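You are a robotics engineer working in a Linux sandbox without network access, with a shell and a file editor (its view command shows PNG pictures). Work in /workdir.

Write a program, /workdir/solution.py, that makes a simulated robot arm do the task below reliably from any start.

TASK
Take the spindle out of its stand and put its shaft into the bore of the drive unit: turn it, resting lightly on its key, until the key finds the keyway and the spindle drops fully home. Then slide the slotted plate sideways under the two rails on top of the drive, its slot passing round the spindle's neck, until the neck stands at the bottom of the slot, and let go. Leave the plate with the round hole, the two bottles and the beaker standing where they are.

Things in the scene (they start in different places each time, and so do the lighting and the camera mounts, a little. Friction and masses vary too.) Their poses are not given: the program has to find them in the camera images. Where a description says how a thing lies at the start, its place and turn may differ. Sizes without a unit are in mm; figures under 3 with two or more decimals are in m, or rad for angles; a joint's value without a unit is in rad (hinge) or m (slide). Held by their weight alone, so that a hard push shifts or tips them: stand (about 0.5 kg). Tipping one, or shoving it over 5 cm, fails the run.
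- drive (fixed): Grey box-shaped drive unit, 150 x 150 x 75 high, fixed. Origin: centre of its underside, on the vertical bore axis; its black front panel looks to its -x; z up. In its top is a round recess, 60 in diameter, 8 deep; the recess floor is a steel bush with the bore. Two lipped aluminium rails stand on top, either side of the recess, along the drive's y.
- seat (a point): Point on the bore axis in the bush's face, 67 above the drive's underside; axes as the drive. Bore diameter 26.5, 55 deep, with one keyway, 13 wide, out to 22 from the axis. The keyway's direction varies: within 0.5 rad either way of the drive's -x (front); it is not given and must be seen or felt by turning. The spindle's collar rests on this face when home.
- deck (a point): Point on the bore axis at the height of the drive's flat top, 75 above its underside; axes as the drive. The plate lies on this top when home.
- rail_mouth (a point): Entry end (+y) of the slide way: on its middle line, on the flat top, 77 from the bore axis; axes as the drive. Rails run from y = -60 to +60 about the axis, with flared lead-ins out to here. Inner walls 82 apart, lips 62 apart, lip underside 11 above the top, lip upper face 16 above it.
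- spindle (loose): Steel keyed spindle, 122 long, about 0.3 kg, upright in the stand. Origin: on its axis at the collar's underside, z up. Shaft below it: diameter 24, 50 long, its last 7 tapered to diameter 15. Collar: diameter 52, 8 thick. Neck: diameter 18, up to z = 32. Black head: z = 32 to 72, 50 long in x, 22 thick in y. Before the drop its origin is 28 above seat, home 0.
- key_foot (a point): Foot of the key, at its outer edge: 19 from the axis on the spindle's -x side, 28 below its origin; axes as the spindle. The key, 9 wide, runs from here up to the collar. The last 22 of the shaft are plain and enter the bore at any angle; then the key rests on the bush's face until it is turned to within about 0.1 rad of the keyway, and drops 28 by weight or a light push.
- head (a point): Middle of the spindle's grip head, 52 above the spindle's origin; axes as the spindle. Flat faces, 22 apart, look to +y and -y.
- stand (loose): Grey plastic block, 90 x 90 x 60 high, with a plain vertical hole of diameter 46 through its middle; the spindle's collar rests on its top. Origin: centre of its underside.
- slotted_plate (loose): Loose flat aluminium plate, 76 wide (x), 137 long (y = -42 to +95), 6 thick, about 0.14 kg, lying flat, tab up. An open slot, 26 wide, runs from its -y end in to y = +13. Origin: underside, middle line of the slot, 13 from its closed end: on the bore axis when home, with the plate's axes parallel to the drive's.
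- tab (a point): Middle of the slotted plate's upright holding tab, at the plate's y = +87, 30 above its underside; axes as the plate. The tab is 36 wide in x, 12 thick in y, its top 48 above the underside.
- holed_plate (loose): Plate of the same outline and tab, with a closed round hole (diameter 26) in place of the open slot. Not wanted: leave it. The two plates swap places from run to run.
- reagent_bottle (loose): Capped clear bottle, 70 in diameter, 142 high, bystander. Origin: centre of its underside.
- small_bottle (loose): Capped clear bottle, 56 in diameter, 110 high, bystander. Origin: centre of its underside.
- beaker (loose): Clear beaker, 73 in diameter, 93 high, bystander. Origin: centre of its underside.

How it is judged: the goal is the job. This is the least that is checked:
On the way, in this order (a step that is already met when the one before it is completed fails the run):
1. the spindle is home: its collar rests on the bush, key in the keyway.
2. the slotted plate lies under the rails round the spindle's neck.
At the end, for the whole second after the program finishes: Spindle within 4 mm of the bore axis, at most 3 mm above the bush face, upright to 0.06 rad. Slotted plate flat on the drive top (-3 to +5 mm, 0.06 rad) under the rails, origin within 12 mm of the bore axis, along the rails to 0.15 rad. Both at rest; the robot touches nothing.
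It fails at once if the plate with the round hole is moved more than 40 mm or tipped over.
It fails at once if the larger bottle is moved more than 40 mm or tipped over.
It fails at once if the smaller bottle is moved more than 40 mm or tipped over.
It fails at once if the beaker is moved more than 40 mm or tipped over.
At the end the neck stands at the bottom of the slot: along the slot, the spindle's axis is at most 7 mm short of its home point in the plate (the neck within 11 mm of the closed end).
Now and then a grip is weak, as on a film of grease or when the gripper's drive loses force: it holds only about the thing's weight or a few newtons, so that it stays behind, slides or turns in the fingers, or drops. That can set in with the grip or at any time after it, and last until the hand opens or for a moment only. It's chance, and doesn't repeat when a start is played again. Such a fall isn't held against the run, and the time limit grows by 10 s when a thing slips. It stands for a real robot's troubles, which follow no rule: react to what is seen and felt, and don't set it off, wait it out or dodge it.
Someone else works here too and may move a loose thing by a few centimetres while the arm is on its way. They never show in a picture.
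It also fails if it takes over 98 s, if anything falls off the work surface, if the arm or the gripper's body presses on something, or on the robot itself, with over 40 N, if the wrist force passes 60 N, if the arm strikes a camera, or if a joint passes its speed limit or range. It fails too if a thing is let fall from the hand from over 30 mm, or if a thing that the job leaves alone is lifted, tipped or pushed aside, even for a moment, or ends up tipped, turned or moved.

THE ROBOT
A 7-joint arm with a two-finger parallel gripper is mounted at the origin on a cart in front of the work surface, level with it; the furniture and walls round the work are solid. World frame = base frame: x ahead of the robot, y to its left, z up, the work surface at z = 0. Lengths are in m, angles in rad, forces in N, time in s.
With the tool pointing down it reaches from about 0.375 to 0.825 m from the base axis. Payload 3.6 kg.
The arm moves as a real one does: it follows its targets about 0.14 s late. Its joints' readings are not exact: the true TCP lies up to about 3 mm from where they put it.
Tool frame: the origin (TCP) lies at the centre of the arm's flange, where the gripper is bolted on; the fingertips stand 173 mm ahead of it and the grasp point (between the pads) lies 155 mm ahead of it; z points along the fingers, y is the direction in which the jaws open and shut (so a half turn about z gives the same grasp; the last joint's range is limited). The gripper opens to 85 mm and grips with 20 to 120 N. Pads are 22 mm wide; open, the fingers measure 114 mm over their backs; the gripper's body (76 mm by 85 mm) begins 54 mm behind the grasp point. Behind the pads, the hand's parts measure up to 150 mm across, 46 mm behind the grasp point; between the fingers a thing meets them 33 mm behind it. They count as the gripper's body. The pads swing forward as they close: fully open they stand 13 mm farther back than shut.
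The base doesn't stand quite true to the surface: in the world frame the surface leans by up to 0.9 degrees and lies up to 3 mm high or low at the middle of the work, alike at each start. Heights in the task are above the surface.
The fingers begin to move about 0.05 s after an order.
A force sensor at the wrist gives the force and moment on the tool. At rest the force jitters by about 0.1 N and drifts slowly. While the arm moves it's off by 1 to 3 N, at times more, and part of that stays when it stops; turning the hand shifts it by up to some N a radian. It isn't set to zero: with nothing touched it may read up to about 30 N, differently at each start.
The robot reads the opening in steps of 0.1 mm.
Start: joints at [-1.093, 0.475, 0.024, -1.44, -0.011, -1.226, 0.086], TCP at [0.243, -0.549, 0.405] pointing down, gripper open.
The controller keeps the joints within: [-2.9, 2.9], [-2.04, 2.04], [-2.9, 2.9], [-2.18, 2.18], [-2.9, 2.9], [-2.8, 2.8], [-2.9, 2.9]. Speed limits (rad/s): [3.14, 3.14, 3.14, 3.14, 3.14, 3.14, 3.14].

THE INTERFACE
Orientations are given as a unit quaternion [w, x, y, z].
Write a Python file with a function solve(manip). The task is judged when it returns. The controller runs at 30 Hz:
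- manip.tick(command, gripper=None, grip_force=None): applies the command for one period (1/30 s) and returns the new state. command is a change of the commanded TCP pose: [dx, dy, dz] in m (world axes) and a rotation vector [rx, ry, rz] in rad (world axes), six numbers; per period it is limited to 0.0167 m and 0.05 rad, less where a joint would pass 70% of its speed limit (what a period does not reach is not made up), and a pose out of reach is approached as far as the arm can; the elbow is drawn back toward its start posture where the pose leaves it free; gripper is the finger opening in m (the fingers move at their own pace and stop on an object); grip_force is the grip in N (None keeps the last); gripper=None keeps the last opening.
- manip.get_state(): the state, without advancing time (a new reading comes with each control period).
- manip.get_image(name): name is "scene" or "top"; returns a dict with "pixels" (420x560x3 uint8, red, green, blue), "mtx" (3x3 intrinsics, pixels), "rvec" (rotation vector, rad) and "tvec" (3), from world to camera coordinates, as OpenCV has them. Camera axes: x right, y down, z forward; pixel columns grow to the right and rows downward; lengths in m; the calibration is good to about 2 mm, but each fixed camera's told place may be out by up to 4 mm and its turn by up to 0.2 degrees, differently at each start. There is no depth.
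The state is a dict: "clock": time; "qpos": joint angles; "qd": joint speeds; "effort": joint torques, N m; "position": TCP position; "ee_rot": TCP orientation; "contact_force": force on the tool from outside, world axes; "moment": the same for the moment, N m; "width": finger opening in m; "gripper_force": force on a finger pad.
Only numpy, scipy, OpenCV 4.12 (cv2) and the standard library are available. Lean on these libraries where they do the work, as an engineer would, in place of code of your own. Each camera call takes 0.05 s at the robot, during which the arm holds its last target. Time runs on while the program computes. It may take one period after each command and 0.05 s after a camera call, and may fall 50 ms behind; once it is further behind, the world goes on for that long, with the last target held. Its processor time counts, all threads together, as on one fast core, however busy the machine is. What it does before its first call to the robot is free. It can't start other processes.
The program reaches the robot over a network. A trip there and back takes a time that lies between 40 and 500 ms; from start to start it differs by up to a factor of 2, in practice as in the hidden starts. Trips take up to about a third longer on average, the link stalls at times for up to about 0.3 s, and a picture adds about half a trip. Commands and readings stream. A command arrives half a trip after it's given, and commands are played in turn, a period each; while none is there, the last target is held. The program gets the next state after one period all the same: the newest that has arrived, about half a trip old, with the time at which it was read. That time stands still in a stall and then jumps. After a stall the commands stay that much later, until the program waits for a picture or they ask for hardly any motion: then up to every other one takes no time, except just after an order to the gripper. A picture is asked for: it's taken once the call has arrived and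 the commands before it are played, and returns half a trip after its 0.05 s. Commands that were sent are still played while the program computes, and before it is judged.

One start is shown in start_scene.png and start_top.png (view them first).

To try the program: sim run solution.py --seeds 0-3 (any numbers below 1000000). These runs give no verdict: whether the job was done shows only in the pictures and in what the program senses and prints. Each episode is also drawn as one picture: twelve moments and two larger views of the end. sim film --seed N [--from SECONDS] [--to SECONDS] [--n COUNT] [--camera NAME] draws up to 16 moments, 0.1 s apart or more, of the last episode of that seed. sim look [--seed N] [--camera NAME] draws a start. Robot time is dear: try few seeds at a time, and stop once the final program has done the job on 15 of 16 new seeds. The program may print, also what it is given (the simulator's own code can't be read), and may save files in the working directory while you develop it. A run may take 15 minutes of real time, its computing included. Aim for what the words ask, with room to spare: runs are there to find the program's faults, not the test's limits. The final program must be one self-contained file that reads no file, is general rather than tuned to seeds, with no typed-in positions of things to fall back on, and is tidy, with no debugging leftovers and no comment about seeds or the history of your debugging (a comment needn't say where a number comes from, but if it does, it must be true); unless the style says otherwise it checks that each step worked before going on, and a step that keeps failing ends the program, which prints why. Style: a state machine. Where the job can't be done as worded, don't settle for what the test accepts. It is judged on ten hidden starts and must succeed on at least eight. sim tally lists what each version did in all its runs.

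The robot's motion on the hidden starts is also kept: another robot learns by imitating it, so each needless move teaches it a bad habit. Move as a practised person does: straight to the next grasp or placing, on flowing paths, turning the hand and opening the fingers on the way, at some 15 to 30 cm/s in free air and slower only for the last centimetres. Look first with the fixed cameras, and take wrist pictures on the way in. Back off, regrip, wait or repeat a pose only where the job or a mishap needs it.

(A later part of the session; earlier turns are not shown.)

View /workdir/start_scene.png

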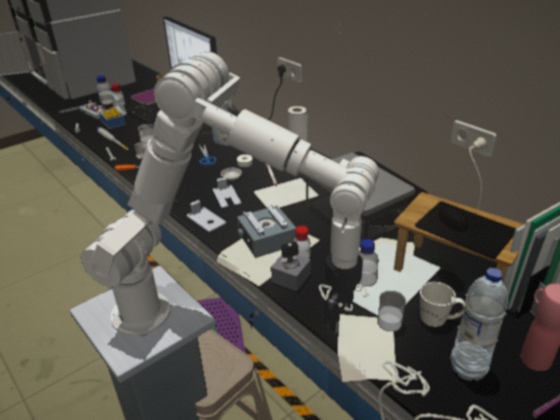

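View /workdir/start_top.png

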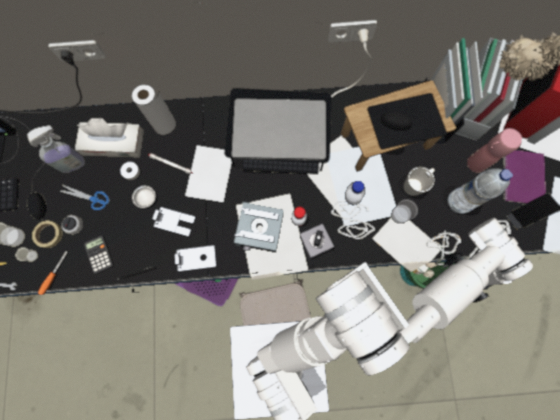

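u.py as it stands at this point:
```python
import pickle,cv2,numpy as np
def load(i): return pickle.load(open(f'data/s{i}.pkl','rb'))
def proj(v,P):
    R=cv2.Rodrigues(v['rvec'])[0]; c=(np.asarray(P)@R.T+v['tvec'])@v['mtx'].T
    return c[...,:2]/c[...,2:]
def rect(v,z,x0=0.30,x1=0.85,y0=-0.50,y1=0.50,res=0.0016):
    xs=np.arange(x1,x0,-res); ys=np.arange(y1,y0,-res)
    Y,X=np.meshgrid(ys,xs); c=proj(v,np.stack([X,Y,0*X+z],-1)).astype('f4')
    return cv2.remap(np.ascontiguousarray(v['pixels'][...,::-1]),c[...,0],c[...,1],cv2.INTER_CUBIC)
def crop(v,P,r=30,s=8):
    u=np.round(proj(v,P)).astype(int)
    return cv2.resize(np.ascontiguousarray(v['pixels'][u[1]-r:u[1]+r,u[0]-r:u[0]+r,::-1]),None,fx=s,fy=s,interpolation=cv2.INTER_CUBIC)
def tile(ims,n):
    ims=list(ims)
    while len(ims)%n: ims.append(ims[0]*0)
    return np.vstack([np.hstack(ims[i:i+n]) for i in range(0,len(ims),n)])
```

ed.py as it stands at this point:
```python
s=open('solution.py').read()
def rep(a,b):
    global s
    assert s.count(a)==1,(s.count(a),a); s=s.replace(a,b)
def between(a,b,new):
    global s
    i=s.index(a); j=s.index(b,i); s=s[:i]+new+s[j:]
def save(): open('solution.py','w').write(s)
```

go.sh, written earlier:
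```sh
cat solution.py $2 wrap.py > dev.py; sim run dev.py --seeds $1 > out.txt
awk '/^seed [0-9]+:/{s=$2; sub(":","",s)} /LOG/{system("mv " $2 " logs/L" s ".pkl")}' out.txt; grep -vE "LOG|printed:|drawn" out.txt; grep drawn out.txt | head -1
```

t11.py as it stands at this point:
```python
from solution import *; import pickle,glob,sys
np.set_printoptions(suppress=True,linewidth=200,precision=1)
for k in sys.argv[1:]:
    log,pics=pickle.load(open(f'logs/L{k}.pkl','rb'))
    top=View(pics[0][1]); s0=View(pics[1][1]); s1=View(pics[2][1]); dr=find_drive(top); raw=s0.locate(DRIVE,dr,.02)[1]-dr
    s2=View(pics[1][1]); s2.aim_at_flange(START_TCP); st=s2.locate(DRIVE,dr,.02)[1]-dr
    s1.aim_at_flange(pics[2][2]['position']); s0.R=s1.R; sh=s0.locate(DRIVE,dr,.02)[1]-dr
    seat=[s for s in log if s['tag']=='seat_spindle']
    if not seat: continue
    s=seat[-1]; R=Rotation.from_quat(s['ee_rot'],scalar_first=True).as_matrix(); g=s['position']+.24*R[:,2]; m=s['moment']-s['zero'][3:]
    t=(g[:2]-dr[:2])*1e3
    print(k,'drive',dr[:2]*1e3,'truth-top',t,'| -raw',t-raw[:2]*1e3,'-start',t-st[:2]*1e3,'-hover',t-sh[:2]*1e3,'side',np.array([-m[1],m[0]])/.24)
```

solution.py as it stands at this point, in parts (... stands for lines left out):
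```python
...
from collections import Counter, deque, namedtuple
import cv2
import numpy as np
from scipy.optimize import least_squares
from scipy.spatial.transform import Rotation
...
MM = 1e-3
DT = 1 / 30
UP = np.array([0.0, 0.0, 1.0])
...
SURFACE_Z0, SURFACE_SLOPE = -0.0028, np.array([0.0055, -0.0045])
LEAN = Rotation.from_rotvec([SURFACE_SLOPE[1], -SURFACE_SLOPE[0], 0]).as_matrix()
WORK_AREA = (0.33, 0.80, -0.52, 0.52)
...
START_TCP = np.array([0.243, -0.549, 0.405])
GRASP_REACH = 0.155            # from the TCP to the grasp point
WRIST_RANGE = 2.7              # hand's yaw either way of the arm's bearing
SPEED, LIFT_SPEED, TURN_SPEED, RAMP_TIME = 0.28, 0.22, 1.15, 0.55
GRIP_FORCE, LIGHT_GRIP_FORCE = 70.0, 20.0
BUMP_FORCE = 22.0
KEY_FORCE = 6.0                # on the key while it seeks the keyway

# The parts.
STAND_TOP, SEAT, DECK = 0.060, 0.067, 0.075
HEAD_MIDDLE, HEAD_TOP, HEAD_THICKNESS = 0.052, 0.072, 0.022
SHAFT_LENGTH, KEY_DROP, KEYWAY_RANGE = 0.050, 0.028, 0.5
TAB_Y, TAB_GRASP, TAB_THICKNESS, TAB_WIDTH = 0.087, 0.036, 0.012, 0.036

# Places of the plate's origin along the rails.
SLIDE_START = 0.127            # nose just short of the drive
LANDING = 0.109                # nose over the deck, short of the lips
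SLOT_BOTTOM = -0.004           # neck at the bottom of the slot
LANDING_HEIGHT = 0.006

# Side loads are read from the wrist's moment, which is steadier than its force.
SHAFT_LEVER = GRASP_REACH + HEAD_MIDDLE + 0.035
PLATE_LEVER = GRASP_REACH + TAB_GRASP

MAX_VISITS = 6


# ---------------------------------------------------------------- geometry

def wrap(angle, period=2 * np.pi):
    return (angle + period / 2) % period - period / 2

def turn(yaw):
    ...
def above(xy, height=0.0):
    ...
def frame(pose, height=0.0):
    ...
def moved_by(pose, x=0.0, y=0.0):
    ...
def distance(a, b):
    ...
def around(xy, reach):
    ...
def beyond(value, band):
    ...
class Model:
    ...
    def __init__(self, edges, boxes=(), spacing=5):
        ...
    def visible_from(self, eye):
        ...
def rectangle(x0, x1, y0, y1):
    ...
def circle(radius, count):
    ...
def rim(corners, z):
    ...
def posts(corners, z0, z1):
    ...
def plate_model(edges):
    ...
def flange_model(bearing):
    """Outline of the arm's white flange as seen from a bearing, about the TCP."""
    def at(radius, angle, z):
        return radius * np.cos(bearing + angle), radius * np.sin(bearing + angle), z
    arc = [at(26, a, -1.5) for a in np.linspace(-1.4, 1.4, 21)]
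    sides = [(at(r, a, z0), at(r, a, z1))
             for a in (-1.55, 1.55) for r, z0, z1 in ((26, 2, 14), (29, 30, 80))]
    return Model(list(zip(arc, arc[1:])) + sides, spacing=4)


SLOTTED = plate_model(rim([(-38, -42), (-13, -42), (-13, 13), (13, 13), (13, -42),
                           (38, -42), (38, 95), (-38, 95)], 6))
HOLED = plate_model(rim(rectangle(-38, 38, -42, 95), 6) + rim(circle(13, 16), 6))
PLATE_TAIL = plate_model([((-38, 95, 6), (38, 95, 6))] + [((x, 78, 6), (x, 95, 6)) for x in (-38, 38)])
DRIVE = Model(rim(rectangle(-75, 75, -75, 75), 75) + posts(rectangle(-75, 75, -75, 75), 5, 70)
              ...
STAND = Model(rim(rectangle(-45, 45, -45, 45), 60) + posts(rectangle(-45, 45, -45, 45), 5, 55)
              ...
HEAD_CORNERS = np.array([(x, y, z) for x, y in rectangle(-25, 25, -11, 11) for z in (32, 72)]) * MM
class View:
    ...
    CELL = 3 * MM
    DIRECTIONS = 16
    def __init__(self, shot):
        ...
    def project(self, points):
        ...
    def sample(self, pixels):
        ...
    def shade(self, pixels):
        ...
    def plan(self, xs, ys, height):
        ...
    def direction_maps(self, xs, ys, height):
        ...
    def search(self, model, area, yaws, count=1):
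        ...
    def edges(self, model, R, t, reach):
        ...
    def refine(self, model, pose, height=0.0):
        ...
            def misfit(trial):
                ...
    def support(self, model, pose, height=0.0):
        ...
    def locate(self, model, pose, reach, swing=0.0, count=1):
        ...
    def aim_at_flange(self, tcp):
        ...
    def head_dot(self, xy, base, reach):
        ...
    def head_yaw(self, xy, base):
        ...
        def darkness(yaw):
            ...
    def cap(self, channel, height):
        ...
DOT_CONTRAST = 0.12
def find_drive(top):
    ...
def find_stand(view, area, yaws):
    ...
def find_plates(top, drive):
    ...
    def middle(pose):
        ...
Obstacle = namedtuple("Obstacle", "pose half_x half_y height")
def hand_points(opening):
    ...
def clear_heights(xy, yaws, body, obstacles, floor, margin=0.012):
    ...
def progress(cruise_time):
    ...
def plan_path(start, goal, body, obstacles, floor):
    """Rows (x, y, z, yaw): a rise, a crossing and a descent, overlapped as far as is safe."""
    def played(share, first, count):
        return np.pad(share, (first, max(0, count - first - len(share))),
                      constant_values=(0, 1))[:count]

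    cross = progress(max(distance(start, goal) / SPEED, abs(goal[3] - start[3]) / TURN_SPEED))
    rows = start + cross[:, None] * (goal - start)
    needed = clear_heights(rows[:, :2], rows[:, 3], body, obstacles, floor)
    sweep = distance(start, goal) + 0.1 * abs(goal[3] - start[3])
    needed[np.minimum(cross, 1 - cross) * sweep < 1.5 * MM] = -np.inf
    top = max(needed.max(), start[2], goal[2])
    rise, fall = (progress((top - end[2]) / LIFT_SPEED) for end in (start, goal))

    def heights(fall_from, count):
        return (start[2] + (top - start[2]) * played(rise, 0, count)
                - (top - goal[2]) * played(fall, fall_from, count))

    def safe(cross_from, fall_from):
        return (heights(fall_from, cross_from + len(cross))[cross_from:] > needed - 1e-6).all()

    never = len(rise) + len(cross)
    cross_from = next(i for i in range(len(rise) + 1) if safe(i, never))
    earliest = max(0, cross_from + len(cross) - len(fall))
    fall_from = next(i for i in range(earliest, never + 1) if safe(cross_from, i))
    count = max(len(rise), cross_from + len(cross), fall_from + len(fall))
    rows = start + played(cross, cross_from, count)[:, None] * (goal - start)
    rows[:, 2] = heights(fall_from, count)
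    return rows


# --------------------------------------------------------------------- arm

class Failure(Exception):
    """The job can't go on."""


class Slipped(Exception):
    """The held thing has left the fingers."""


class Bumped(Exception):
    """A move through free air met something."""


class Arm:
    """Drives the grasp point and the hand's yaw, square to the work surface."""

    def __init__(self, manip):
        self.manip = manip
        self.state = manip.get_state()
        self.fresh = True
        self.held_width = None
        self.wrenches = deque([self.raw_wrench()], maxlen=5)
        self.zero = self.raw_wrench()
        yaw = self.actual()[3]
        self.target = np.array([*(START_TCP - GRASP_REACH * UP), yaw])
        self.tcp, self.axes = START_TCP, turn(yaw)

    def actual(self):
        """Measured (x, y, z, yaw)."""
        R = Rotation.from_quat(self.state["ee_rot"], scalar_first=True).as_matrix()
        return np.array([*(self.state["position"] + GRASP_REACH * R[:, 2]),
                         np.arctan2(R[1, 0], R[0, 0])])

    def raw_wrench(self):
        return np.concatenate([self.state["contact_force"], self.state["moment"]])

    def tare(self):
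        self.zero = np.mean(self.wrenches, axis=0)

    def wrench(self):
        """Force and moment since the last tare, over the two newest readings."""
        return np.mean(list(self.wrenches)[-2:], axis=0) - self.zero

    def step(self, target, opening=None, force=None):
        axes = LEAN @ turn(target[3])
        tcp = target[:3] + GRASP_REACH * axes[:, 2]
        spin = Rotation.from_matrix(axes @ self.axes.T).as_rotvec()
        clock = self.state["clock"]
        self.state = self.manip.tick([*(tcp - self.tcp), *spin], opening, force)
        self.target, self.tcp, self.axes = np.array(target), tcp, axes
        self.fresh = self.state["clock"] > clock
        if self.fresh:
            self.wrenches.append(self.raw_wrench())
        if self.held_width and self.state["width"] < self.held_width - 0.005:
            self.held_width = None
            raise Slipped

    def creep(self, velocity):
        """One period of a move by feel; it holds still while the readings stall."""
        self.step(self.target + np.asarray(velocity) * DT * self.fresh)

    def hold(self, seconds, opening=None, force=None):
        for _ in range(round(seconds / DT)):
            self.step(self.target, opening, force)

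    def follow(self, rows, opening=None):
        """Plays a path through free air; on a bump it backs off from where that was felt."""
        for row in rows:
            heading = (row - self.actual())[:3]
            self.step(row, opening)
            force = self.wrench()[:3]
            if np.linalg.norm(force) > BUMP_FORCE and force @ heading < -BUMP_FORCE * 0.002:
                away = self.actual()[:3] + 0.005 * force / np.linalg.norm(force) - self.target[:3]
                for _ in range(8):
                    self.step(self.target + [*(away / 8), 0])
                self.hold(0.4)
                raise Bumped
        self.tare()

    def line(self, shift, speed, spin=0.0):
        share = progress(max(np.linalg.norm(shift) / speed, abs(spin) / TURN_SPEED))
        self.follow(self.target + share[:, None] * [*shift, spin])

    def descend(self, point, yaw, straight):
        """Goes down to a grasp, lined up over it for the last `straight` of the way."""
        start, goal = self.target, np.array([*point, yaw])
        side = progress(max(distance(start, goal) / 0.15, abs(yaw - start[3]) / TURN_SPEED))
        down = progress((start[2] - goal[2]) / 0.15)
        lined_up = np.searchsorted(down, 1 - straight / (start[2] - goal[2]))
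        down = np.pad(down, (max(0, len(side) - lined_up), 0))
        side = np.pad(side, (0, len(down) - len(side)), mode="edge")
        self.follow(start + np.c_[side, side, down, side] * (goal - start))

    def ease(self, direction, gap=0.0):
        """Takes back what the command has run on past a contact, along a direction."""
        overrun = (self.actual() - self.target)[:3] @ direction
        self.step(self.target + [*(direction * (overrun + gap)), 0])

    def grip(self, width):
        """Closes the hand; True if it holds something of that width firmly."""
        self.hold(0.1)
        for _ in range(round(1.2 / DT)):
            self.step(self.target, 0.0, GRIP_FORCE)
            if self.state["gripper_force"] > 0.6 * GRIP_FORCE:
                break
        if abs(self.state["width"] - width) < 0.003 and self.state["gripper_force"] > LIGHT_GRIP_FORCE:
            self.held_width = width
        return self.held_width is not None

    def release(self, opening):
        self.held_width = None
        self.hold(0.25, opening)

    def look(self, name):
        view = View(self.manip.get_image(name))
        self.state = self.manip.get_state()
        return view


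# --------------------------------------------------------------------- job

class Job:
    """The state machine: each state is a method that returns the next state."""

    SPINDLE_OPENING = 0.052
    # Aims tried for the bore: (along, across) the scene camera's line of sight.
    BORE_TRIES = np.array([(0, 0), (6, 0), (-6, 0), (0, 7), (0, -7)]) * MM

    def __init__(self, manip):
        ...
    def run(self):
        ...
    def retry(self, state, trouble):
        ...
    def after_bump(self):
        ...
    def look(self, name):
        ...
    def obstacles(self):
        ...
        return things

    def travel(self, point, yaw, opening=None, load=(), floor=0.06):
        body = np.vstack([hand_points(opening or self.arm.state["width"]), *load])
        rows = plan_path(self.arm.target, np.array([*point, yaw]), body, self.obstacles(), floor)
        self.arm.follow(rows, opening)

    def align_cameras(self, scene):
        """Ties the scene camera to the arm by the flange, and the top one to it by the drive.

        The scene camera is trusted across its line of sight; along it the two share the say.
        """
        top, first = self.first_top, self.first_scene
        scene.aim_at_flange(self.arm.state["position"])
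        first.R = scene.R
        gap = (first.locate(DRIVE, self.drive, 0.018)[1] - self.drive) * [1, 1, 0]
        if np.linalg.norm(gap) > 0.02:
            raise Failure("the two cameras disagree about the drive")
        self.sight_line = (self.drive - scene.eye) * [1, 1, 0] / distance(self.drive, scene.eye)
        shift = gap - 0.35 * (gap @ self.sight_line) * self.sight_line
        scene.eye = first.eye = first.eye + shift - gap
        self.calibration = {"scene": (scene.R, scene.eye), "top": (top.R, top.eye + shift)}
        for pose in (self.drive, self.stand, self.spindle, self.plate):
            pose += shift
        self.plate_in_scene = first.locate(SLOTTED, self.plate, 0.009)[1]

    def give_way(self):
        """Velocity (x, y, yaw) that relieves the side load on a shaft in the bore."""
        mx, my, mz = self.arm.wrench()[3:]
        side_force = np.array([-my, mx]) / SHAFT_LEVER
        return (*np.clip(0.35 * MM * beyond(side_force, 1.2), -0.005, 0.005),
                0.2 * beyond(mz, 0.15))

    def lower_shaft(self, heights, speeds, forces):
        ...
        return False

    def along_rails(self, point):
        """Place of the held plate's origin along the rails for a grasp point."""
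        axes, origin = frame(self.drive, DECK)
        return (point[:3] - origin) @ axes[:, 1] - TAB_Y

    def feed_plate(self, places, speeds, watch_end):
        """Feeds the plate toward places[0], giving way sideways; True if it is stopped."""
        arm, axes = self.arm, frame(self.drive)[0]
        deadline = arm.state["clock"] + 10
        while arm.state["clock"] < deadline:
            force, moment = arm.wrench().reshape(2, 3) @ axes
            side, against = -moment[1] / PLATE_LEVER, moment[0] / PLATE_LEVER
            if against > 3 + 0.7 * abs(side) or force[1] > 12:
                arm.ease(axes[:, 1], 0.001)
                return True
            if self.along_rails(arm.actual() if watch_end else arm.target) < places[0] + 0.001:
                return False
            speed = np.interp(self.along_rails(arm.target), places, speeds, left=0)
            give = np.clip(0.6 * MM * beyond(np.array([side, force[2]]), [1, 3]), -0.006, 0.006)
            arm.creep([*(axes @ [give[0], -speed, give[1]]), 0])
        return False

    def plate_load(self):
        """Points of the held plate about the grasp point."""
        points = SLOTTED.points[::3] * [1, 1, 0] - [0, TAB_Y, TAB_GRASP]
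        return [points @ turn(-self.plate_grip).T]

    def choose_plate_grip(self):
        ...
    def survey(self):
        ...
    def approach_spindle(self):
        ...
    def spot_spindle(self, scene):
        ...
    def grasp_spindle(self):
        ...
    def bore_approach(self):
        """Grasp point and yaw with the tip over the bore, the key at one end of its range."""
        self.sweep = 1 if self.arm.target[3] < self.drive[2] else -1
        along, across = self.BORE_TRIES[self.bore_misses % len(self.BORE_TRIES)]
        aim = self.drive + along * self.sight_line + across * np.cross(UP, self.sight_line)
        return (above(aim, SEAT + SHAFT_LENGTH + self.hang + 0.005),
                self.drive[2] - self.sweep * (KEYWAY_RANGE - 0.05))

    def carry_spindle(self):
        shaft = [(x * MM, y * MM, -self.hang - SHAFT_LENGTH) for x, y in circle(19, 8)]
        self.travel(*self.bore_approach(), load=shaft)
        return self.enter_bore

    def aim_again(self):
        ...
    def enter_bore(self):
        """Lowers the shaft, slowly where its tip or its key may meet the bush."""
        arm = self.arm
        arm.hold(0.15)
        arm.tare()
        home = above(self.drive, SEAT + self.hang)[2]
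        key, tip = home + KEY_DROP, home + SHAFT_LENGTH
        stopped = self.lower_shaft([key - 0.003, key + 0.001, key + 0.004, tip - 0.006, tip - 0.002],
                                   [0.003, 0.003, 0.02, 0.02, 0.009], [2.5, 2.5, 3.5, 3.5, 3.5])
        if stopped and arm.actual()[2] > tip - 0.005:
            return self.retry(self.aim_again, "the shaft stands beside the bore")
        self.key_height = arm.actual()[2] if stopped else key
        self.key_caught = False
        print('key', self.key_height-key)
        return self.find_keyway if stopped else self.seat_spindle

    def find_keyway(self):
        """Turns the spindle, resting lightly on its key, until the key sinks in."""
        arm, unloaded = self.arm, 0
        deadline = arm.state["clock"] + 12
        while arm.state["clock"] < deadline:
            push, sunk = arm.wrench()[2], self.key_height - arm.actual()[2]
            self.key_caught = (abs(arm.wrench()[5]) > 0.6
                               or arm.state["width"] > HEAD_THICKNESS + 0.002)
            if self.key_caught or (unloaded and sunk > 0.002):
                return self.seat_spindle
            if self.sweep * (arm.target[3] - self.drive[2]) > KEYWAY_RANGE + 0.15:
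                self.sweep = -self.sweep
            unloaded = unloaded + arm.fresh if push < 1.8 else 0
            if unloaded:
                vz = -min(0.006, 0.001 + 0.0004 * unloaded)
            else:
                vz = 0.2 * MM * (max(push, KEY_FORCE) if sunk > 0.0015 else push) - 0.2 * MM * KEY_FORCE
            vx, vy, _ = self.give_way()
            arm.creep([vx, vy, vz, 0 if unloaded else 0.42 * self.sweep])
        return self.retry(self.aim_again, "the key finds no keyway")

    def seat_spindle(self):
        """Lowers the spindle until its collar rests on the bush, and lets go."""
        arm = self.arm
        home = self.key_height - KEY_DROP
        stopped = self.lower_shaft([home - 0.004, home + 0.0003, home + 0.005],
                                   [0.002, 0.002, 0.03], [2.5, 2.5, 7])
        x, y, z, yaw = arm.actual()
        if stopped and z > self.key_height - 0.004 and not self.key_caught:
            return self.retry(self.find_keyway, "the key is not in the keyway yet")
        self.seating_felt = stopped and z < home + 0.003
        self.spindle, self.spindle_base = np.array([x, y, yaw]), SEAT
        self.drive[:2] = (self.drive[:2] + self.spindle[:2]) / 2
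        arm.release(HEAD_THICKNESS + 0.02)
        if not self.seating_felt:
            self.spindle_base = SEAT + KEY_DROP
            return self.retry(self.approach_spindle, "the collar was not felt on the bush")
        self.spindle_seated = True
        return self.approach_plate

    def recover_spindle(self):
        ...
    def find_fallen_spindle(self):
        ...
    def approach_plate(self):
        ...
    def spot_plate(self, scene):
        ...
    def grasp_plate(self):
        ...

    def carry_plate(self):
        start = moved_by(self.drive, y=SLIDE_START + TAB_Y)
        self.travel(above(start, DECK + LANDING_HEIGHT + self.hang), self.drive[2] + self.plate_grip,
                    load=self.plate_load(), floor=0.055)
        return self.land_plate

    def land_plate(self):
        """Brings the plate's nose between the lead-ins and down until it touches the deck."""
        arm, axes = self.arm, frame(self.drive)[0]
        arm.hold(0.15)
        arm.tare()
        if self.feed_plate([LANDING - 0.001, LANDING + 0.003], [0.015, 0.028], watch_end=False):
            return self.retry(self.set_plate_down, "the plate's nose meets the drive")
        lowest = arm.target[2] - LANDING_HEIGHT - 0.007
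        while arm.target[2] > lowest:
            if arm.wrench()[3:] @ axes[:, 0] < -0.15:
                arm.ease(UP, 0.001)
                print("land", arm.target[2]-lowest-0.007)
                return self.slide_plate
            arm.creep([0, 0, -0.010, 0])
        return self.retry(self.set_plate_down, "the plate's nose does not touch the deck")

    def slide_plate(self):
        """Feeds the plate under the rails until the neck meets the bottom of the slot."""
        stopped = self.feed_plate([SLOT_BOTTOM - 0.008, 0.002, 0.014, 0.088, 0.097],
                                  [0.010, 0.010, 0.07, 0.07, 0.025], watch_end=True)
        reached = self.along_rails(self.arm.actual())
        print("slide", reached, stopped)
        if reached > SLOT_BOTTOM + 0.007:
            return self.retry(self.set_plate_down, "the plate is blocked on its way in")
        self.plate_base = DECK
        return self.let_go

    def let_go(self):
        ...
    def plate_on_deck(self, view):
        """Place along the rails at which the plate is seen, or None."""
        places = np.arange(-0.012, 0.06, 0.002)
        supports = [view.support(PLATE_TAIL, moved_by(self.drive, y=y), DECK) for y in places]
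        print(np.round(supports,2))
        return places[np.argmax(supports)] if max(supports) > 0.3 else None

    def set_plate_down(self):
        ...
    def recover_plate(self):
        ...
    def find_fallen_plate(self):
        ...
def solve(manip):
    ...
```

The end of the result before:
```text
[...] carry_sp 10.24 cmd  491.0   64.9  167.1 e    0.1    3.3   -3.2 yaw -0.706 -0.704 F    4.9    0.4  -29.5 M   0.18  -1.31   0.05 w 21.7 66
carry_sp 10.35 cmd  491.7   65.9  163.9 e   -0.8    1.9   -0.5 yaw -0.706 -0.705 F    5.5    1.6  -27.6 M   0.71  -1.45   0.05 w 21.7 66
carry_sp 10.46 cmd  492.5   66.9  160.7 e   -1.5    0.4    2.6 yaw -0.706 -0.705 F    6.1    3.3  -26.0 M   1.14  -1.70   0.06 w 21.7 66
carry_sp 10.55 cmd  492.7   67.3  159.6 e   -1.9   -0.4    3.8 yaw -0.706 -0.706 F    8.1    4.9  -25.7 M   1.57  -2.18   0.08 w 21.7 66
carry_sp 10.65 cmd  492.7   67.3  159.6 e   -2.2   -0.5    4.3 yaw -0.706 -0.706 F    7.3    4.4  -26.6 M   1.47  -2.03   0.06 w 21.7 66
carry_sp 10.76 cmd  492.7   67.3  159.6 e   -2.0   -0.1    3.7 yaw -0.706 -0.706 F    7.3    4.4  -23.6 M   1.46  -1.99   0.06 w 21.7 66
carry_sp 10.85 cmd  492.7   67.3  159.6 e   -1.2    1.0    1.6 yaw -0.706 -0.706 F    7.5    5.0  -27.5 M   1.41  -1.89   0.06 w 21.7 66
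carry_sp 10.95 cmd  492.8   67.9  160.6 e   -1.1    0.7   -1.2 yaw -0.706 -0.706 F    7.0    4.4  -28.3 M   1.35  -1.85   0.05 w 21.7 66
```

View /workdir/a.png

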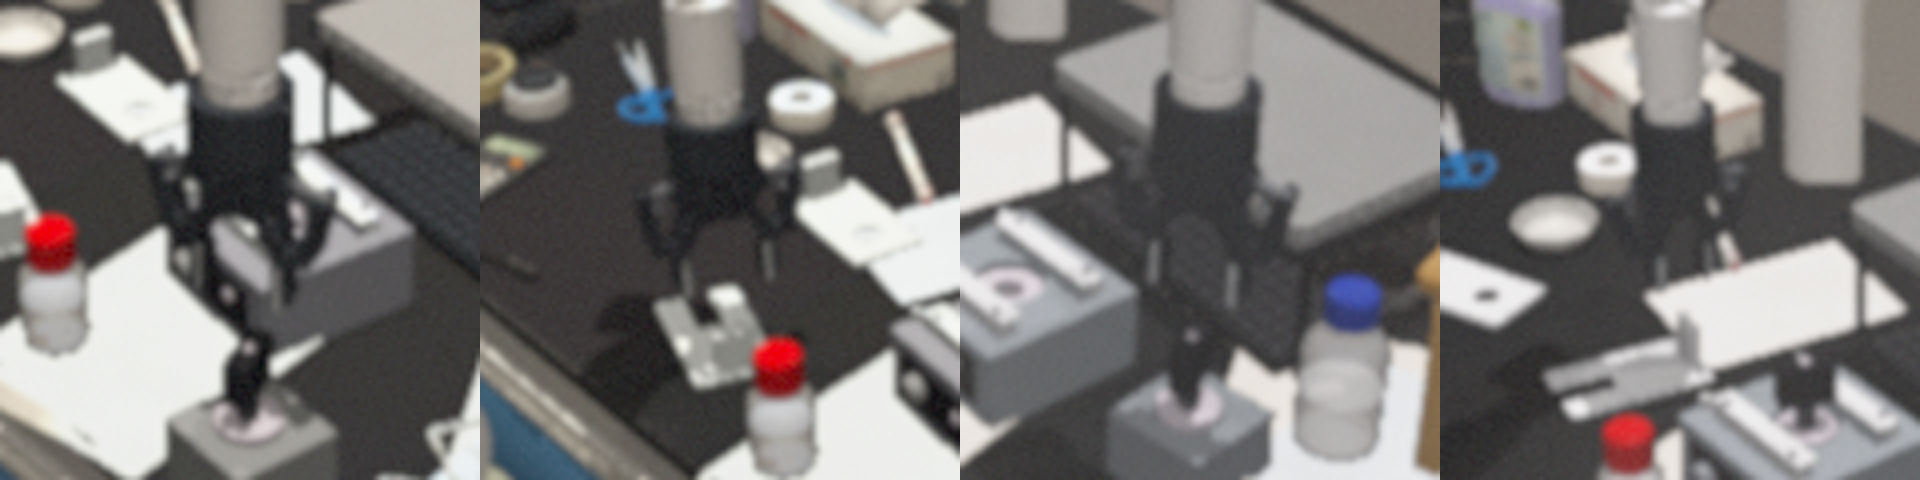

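```bash
cd /workdir; cat > truth.py <<'E'
from u import load; from solution import *; import pickle
BOX=[(0.74,0.86,0.10,0.28),(0.70,0.82,-0.42,-0.16),(0.30,0.35,-0.16,0.12)]
def pat(v,b,m=0):
    im=v.sample(v.plan(np.arange(b[0]-m,b[1]+m-1e-6,.001),np.arange(b[2]-m,b[3]+m-1e-6,.001),0)).mean(2); return np.log(im+20)
ref=View(load(0)['top']); T=[pat(ref,b) for b in BOX]
def off(v):
    o=[]
    for b,t in zip(BOX,T):
        r=cv2.matchTemplate(pat(v,b,.02),t,cv2.TM_CCOEFF_NORMED); r=cv2.resize(r,None,fx=5,fy=5,interpolation=2); p=cv2.minMaxLoc(r)[3]; o.append((np.array(p)-2)/5-20)
    return np.array(o)
O=np.array([off(View(load(i)['top'])) for i in range(18)]); M=O.mean(0)
def top_error(v): return ((off(v)-M)*np.array([.25,.25,.5])[:,None]).sum(0)
if __name__=='__main__':
    np.set_printoptions(suppress=True,linewidth=200,precision=1); print((O-M).reshape(18,-1))
E
python3 truth.py
cat > t11.py <<'E'
from truth import *; import sys, solution
np.set_printoptions(suppress=True,linewidth=200,precision=1)
A=[]
for k in sys.argv[1:]:
    log,pics=pickle.load(open(f'logs/L{k}.pkl','rb'))
    top=View(pics[0][1]); s0=View(pics[1][1]); s1=View(pics[2][1]); dr=find_drive(top); tr=dr[:2]*1e3-top_error(top); raw=s0.locate(DRIVE,dr,.02)[1]
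    s2=View(pics[1][1]); s2.aim_at_flange(START_TCP); st=s2.locate(DRIVE,dr,.02)[1]
    s1.aim_at_flange(pics[2][2]['position']); s0.R=s1.R; sh=s0.locate(DRIVE,dr,.02)[1]
    seat=[s for s in log if s['tag']=='seat_spindle']; t=''
    if seat:
        s=seat[-1]; R=Rotation.from_quat(s['ee_rot'],scalar_first=True).as_matrix(); t=(s['position']+.24*R[:,2])[:2]*1e3-tr
    e=[a[:2]*1e3-tr for a in (dr,raw,st,sh)]; A.append(np.concatenate(e))
    print(k,tr,'top',e[0],'raw',e[1],'start',e[2],'hover',e[3],'touch',t,'tcp',pics[2][2]['position']*1e3,'qd %.3f'%abs(pics[2][2]['qd']).max())
print(np.mean(A,0),np.std(A,0))
E
sed -i 's/at(26, a, -1.5)/at(26, a, 0)/' solution.py; python3 t11.py 1 2 3 4 5 6 7
```

```text
[[ 4.1 -1.7  3.1 -2.9  2.7 -0.5]
 [-2.5  3.9 -3.5  4.1 -1.7  4.1]
 [ 5.3  0.7  4.5  0.1  3.3  0.1]
 [-0.5 -3.3  0.3 -3.3  0.3 -4.1]
 [-5.5 -1.3 -7.3 -0.5 -3.7  0.7]
 [-1.3 -2.1 -1.5 -0.9 -0.9 -0.7]
 [ 0.5 -0.1  2.5 -0.5  1.1 -3.1]
 [ 2.5  0.9  2.5 -1.1  3.7  0.1]
 [ 0.1 -2.1 -0.5 -2.3 -1.5 -1.1]
 [ 6.7  0.5  7.1  0.7  5.3  1.1]
 [ 0.5  0.7 -0.7  1.5  1.1  1.1]
 [-6.1 -2.1 -4.9 -1.3 -5.5 -1.7]
 [ 1.5  1.1 -0.3  1.7  0.5  1.7]
 [ 2.7  0.1  3.3 -0.3  3.1 -0.1]
 [-1.5  5.7  0.3  5.5 -1.7  4.1]
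 [-1.5  2.9  0.1  3.1 -1.5  1.7]
 [-1.1 -3.3 -0.5 -3.9 -2.5 -4.1]
 [-4.3 -0.1 -3.9 -0.1 -2.5  0.9]]
1 [442.2  90.3] top [-2.3  4. ] raw [2.9 1.6] start [-2.9 -2.4] hover [-2.5 -3.2] touch [-3.4 -1.9] tcp [ 403.8 -258.4  346.4] qd 0.043
2 [588.9 -34.7] top [4.1 0.2] raw [-0.1  6.7] start [-0.5 -2.4] hover [-0.1 -2.8] touch [ 0.5 -2.3] tcp [ 495.9 -333.   347.4] qd 0.028
3 [487.6 -47.9] top [ 0.1 -3.7] raw [-1.9 -1.1] start [-4.9 -5.4] hover [-1.4 -3.5] touch [ 0.3 -1. ] tcp [ 536.  -356.7  348.3] qd 0.064
4 [495.3  72.3] top [-5.  -0.1] raw [-6.9 -0.3] start [-5.9 -6.3] hover [-5.8 -7.4] touch  tcp [ 449.3 -380.9  347.6] qd 0.020
5 [575.3 -29.5] top [-1.1 -1.1] raw [-1.2 -0.3] start [-7.2 -5.8] hover [-3.2 -4. ] touch [-4.   0.5] tcp [ 385.5 -193.6  346. ] qd 0.063
6 [551.3 -38.2] top [ 1.3 -1.7] raw [3.3 3.6] start [-6.9 -6.4] hover [-1.8 -6.7] touch [-3.2 -1.5] tcp [ 550.9 -248.5  347.7] qd 0.058
7 [578.6  52.1] top [ 3.1 -0. ] raw [-1.3 -4.4] start [-1.6 -7.4] hover [-1.1 -8.1] touch  tcp [ 516.6 -252.8  347.2] qd 0.024
[ 0.  -0.3 -0.7  0.8 -4.3 -5.2 -2.3 -5.1] [2.9 2.2 3.2 3.3 2.4 1.9 1.7 2.1]
```

```bash
cd /workdir; python3 - <<'E'
from ed import *
rep("at(26, a, 0)","at(26, a, 2.2)"); rep("(26, 2, 14)","(26, 4, 14)")
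between("    def align_cameras(","    def give_way(",'''    def align_cameras(self, scene):
        """Ties the scene camera to the arm by the flange, then both cameras by the drive."""
        top, first = self.first_top, self.first_scene
        scene.aim_at_flange(self.arm.state["position"])
        first.R = scene.R
        gap = (first.locate(DRIVE, self.drive, 0.018)[1] - self.drive) * [1, 1, 0]
        if np.linalg.norm(gap) > 0.02:
            raise Failure("the two cameras disagree about the drive")
        scene.eye = first.eye = first.eye - (1 - SCENE_SHARE) * gap
        self.calibration = {"scene": (scene.R, scene.eye),
                            "top": (top.R, top.eye + SCENE_SHARE * gap)}
        for pose in (self.drive, self.stand, self.spindle, self.plate):
            pose += SCENE_SHARE * gap
        self.plate_in_scene = first.locate(SLOTTED, self.plate, 0.009)[1]

''')
rep("MAX_VISITS = 6\n","SCENE_SHARE = 0.65             # the scene camera's say where the two cameras differ\nMAX_VISITS = 6\n")
rep("""    # Aims tried for the bore: (along, across) the scene camera's line of sight.
    BORE_TRIES = np.array([(0, 0), (6, 0), (-6, 0), (0, 7), (0, -7)]) * MM
""","""    # Aims tried for the bore, in the hand's axes.
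    BORE_TRIES = np.array([(0, 0), (0, 6), (0, -6), (7, 0), (-7, 0)]) * MM
""")
between("        along, across = self.BORE","    def carry_spindle(",'''        pose = self.drive - [0, 0, self.sweep * (KEYWAY_RANGE - 0.05)]
        aim = moved_by(pose, *self.BORE_TRIES[self.bore_misses % len(self.BORE_TRIES)])
        return above(aim, SEAT + SHAFT_LENGTH + self.hang + 0.006), pose[2]

''')
rep("""                raise Bumped
        self.tare()
""","""                raise Bumped
""")
rep("        self.arm.follow(rows, opening)\n","        self.arm.follow(rows, opening)\n        self.arm.tare()\n")
rep('''    def hold(self''','''    def lead_in(self, velocity):
        """Starts a move by feel with a stretch of free air, in which the sensor is zeroed."""
        for _ in range(12):
            self.step(self.target + [*(velocity * DT), 0])
        self.tare()

    def hold(self''')
rep("""        arm.hold(0.15)
        arm.tare()
        home =""","""        arm.lead_in(-0.009 * UP)
        home =""")
rep("key + 0.001, key + 0.004","key + 0.0005, key + 0.004")
rep("        self.drive[:2] = (self.drive[:2] + self.spindle[:2]) / 2\n","""        # Across the head's flats the spindle is centred in the hand, so the bore was felt there.
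        across = turn(yaw)[:, 1]
        error = across * ((self.spindle - self.drive) @ across)
        self.drive, self.plate = self.drive + error, self.plate + error
""")
between("    def feed_plate(","    def plate_load(",'''    def plate_loads(self):
        """Forces on the plate's nose: sideways, against the feed, and upward."""
        force, moment = self.arm.wrench().reshape(2, 3) @ frame(self.drive)[0]
        return -moment[1] / PLATE_LEVER, moment[0] / PLATE_LEVER, force[2]

    def guide_plate(self, forward, down=0.0):
        """One period of feed, the nose giving way to the rails.

        A tab gripped by its flats can only be off to the side; gripped by its
        narrow sides it can only be turned.
        """
        side, _, lift = self.plate_loads()
        give = np.clip(MM * beyond(side, 0.8), -0.008, 0.008)
        sideways, spin = (give, 0) if self.tab_span == TAB_THICKNESS else (0, give / NOSE_REACH)
        if self.along_rails(self.arm.actual()) < RAILS_HOLD:
            sideways, spin = 0.5 * give, 0.1 * beyond(self.arm.wrench()[5], 0.2)
        rise = np.clip(0.4 * MM * beyond(lift, 3), -0.004, 0.004) - down
        self.arm.creep([*(frame(self.drive)[0] @ [sideways, -forward / (1 + abs(side) / 4), rise]), spin])

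    def feed_plate(self, places, speeds, progress_of):
        """Feeds the plate to places[0] at speeds set by place; True if it is stopped."""
        arm = self.arm
        deadline = arm.state["clock"] + 10
        while arm.state["clock"] < deadline:
            side, against, _ = self.plate_loads()
            feed_axis = frame(self.drive)[0][:, 1]
            if against > 3 + 0.9 * abs(side) or arm.wrench()[:3] @ feed_axis > 14:
                arm.ease(feed_axis, 0.001)
                return True
            if self.along_rails(progress_of()) < places[0] + 0.001:
                return False
            self.guide_plate(np.interp(self.along_rails(arm.target), places, speeds, left=0))
        return False

''')
rep("LANDING_HEIGHT = 0.006\n","LANDING_HEIGHT = 0.005\n")
rep("SLOT_BOTTOM = -0.004 ","RAILS_HOLD = 0.060             # far enough in for the rails to set its direction\nSLOT_BOTTOM = -0.004 ")
rep("TAB_Y, TAB_GRASP","NOSE_REACH = 0.129             # from the tab to the plate's open end, its nose\nTAB_Y, TAB_GRASP")
between("    def land_plate(","    def slide_plate(",'''    def land_plate(self):
        """Brings the plate's nose between the lead-ins and down until it touches the deck."""
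        arm = self.arm
        arm.lead_in(-0.018 * frame(self.drive)[0][:, 1])
        if self.feed_plate([LANDING - 0.001, LANDING + 0.003], [0.015, 0.025], lambda: arm.target):
            return self.retry(self.set_plate_down, "the plate's nose meets the drive")
        lowest = arm.target[2] - LANDING_HEIGHT - 0.008
        while arm.target[2] > lowest:
            side, against, lift = self.plate_loads()
            if against < -0.8 or lift > 3.5:
                arm.ease(UP, 0.001)
                print("land", arm.target[2]-lowest-0.008, side, against, lift)
                return self.slide_plate
            if against > 3 + 0.9 * abs(side):
                break
            self.guide_plate(0, down=0.009)
        return self.retry(self.set_plate_down, "the plate's nose does not come onto the deck")

''')
rep("0.025], watch_end=True)","0.025], self.arm.actual)")
rep("        print(np.round(supports,2))\n","        print(np.round(supports,2)[:12], max(supports[12:]).round(2))\n")
save()
E
bash go.sh 4-7; python3 t11.py 4 5 6 7
```

```text
seed 4: stopped at 32.51 s: the force at the wrist passed 60 N (32.51 s, 0.28 s of it while the program computed)
  peaks (forces smoothed over 0.04 s; joint_speed as a share of its limit): {'wrist_N': 60.43, 'joint_speed': 0.34}
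    key 0.0
    plate 0.5038505016014339 [0.0009 0.0037 0.0286]
    land 0.00030038022895226887
    slide 0.10358185404177642 True
    22.9 s: the plate is blocked on its way in; going to set_plate_down
    plate 0.4798295589385439 [-0.003  -0.0188 -0.0027]
    approach_spindle@0.8(4N) grasp_spindle@2.8(5N) carry_spindle@4.6(7N) enter_bore@7.4(6N) seat_spindle@10.8(14N) approach_plate@12.6(14N) grasp_plate@14.8(19N) carry_plate@16.2(6N) land_plate@20.0(7N) slide_plate@21.9(19N) set_plate_down@22.9(36N) approach_plate@30.5(2N) grasp_plate@31.6(2N)
seed 5: ran (103.02 s, 0.49 s of it while the program computed)
  peaks (forces smoothed over 0.04 s; joint_speed as a share of its limit): {'wrist_N': 25.9, 'joint_speed': 0.35}
    key 4.502314685342346e-05
    plate 0.5098685617158579 [-0.0002 -0.0006 -0.007 ]
    land 2.971840621860365e-06
    slide 0.1049883708510361 True
    25.5 s: the plate is blocked on its way in; going to set_plate_down
    plate 0.4820971062349289 [-0.0003  0.0031 -0.0027]
    land 0.0006457450678509285
    slide 0.10468915608002463 True
    42.0 s: the plate is blocked on its way in; going to set_plate_down
    plate 0.43982412522480574 [-0.0012 -0.0079 -0.0076]
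    land 0.0063013017161831
    slide 0.005422321367798799 True
    59.4 s: the plate is blocked on its way in; going to set_plate_down
    plate 0.46743805062946847 [0.0001 0.0004 0.0097]
    71.9 s: the thing has left the fingers; going to recover_plate
    plate 0.42485331460147613 [-0.     -0.0013 -0.0108]
    78.9 s: the plate's nose meets the drive; going to set_plate_down
    plate 0.45790796678035506 [0.0001 0.0001 0.0086]
    93.3 s: the plate's nose meets the drive; going to set_plate_down
    Stopped: approach_plate keeps failing: the plate's nose meets the drive
    approach_spindle@0.9(4N) grasp_spindle@3.4(16N) carry_spindle@5.0(5N) enter_bore@7.2(6N) find_keyway@10.0(12N) seat_spindle@12.7(20N) approach_plate@14.7(5N) grasp_plate@17.8(29N) carry_plate@19.3(4N) land_plate@23.0(5N) slide_plate@24.8(13N) set_plate_down@25.5(21N) approach_plate@33.0(3N) grasp_plate@33.9(29N) carry_plate@35.5(9N) land_plate@39.2(4N) slide_plate@41.1(11N) set_plate_down@42.0(28N) approach_plate@49.6(1N) grasp_plate@50.8(19N) carry_plate@52.2(14N) land_plate@55.9(15N) slide_plate@57.1(9N) set_plate_down@59.4(23N) approach_plate@68.5(1N) grasp_plate@69.7(21N) carry_plate@71.2(12N) recover_plate@72.0(3N) approach_plate@72.2(2N) grasp_plate@72.9(24N) carry_plate@74.5(13N) land_plate@78.1(10N) set_plate_down@78.9(14N) approach_plate@86.1(1N) grasp_plate@87.4(15N) carry_plate@88.9(13N) land_plate@92.5(10N) set_plate_down@93.4(16N)
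seed 6: ran (93.42 s, 0.46 s of it while the program computed)
  peaks (forces smoothed over 0.04 s; joint_speed as a share of its limit): {'wrist_N': 35.11, 'joint_speed': 0.43}
    key 1.3520734983285543e-06
    plate 0.5263534135434172 [-0.0012 -0.001  -0.0063]
    land 0.0004894714790047222
    slide 0.10361448719673436 True
    25.3 s: the plate is blocked on its way in; going to set_plate_down
    plate 0.5056476100033785 [-0.0029 -0.0202  0.0281]
    land 0.007098691311703576
    slide 0.10467357795999749 True
    38.3 s: the plate is blocked on its way in; going to set_plate_down
    plate 0.5584122423832475 [ 0.003  -0.0019 -0.01  ]
    land 0.007631804599073955
    slide 0.10478570869568948 True
    51.3 s: the plate is blocked on its way in; going to set_plate_down
    plate 0.5233624972902287 [ 0.0029 -0.0026  0.0044]
    land 0.00594748734481875
    slide 0.105013105174799 True
    64.0 s: the plate is blocked on its way in; going to set_plate_down
    plate 0.5390955057387273 [ 0.0027 -0.0025  0.0051]
    land 0.006359591747211671
    slide 0.10506351853035456 True
    76.8 s: the plate is blocked on its way in; going to set_plate_down
    plate 0.5407587914973215 [ 0.0024 -0.0032  0.007 ]
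    90.5 s: the plate's nose does not touch the deck; going to set_plate_down
    91.2 s: the hand met something on its way; going to set_plate_down
    Stopped: set_plate_down keeps failing: the hand met something on its way
    approach_spindle@0.9(6N) grasp_spindle@3.8(2N) carry_spindle@5.5(5N) enter_bore@7.4(11N) find_keyway@10.5(15N) seat_spindle@13.5(19N) approach_plate@15.5(26N) grasp_plate@18.3(24N) carry_plate@19.8(12N) land_plate@22.3(4N) slide_plate@24.3(13N) set_plate_down@25.3(24N) approach_plate@31.9(2N) grasp_plate@33.1(6N) carry_plate@34.7(9N) land_plate@37.2(11N) slide_plate@38.0(24N) set_plate_down@38.4(33N) approach_plate@44.8(2N) grasp_plate@46.1(6N) carry_plate@47.6(10N) land_plate@50.1(9N) slide_plate@51.0(22N) set_plate_down@51.3(32N) approach_plate@57.6(2N) grasp_plate@59.0(6N) carry_plate@60.5(11N) land_plate@63.0(18N) slide_plate@63.9(22N) set_plate_down@64.0(31N) approach_plate@70.6(1N) grasp_plate@71.9(14N) carry_plate@73.4(10N) land_plate@75.9(16N) slide_plate@76.8(21N) set_plate_down@76.9(29N) approach_plate@83.2(2N) grasp_plate@84.4(16N) carry_plate@85.9(12N) land_plate@88.5(33N) set_plate_down@90.6(36N)
seed 7: ran (28.15 s, 0.33 s of it while the program computed)
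  peaks (forces smoothed over 0.04 s; joint_speed as a share of its limit): {'wrist_N': 27.43, 'joint_speed': 0.24}
    8.4 s: the shaft stands beside the bore; going to aim_again
    10.3 s: the shaft stands beside the bore; going to aim_again
    12.7 s: the shaft stands beside the bore; going to aim_again
    14.3 s: the hand met something on its way; going to carry_spindle
    15.5 s: the hand met something on its way; going to carry_spindle
    16.7 s: the hand met something on its way; going to carry_spindle
    17.5 s: the hand met something on its way; going to carry_spindle
    key 0.0023697922383012493
    24.7 s: the collar was not felt on the bush; going to approach_spindle
    26.1 s: the spindle is not where it was; going to find_fallen_spindle
    Stopped: the spindle stands neither in its stand nor in the bore
    approach_spindle@0.9(4N) grasp_spindle@3.7(17N) carry_spindle@5.4(4N) enter_bore@7.7(8N) aim_again@8.4(21N) enter_bore@9.3(8N) aim_again@10.3(20N) enter_bore@11.4(11N) aim_again@12.8(26N) carry_spindle@14.3(25N) enter_bore@17.8(12N) find_keyway@20.1(24N) seat_spindle@23.3(28N) approach_spindle@24.7(26N)
4 run
seed 4 drawn, picture: /workdir/pics/film_37_4.png
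4 [495.3  72.3] top [-5.  -0.1] raw [-6.9 -0.3] start [-5.9 -6.3] hover [-5.8 -7.4] touch  tcp [ 449.3 -380.9  347.6] qd 0.020
5 [575.3 -29.5] top [-1.1 -1.1] raw [-1.2 -0.3] start [-7.2 -5.8] hover [-3.1 -3.8] touch [-2.6 -0.7] tcp [ 385.5 -193.6  346. ] qd 0.063
6 [551.3 -38.2] top [ 1.3 -1.7] raw [3.3 3.6] start [-6.9 -6.4] hover [-1.7 -6.5] touch [-1.8 -2. ] tcp [ 551.  -248.4  347.7] qd 0.058
7 [578.6  52.1] top [ 3.1 -0. ] raw [-1.3 -4.4] start [-1.6 -7.4] hover [-1.3 -7.9] touch [-7.6 -5.3] tcp [ 516.5 -252.6  347.1] qd 0.032
[-0.4 -0.7 -1.5 -0.3 -5.4 -6.5 -3.  -6.4] [3.1 0.7 3.6 2.8 2.2 0.6 1.8 1.6]
Traceback (most recent call last):
  File "<stdin>", line 89, in <module>
  File "/workdir/ed.py", line 4, in rep
    assert s.count(a)==1,(s.count(a),a); s=s.replace(a,b)
           ^^^^^^^^^^^^^
AssertionError: (2, 'TAB_Y, TAB_GRASP')
```

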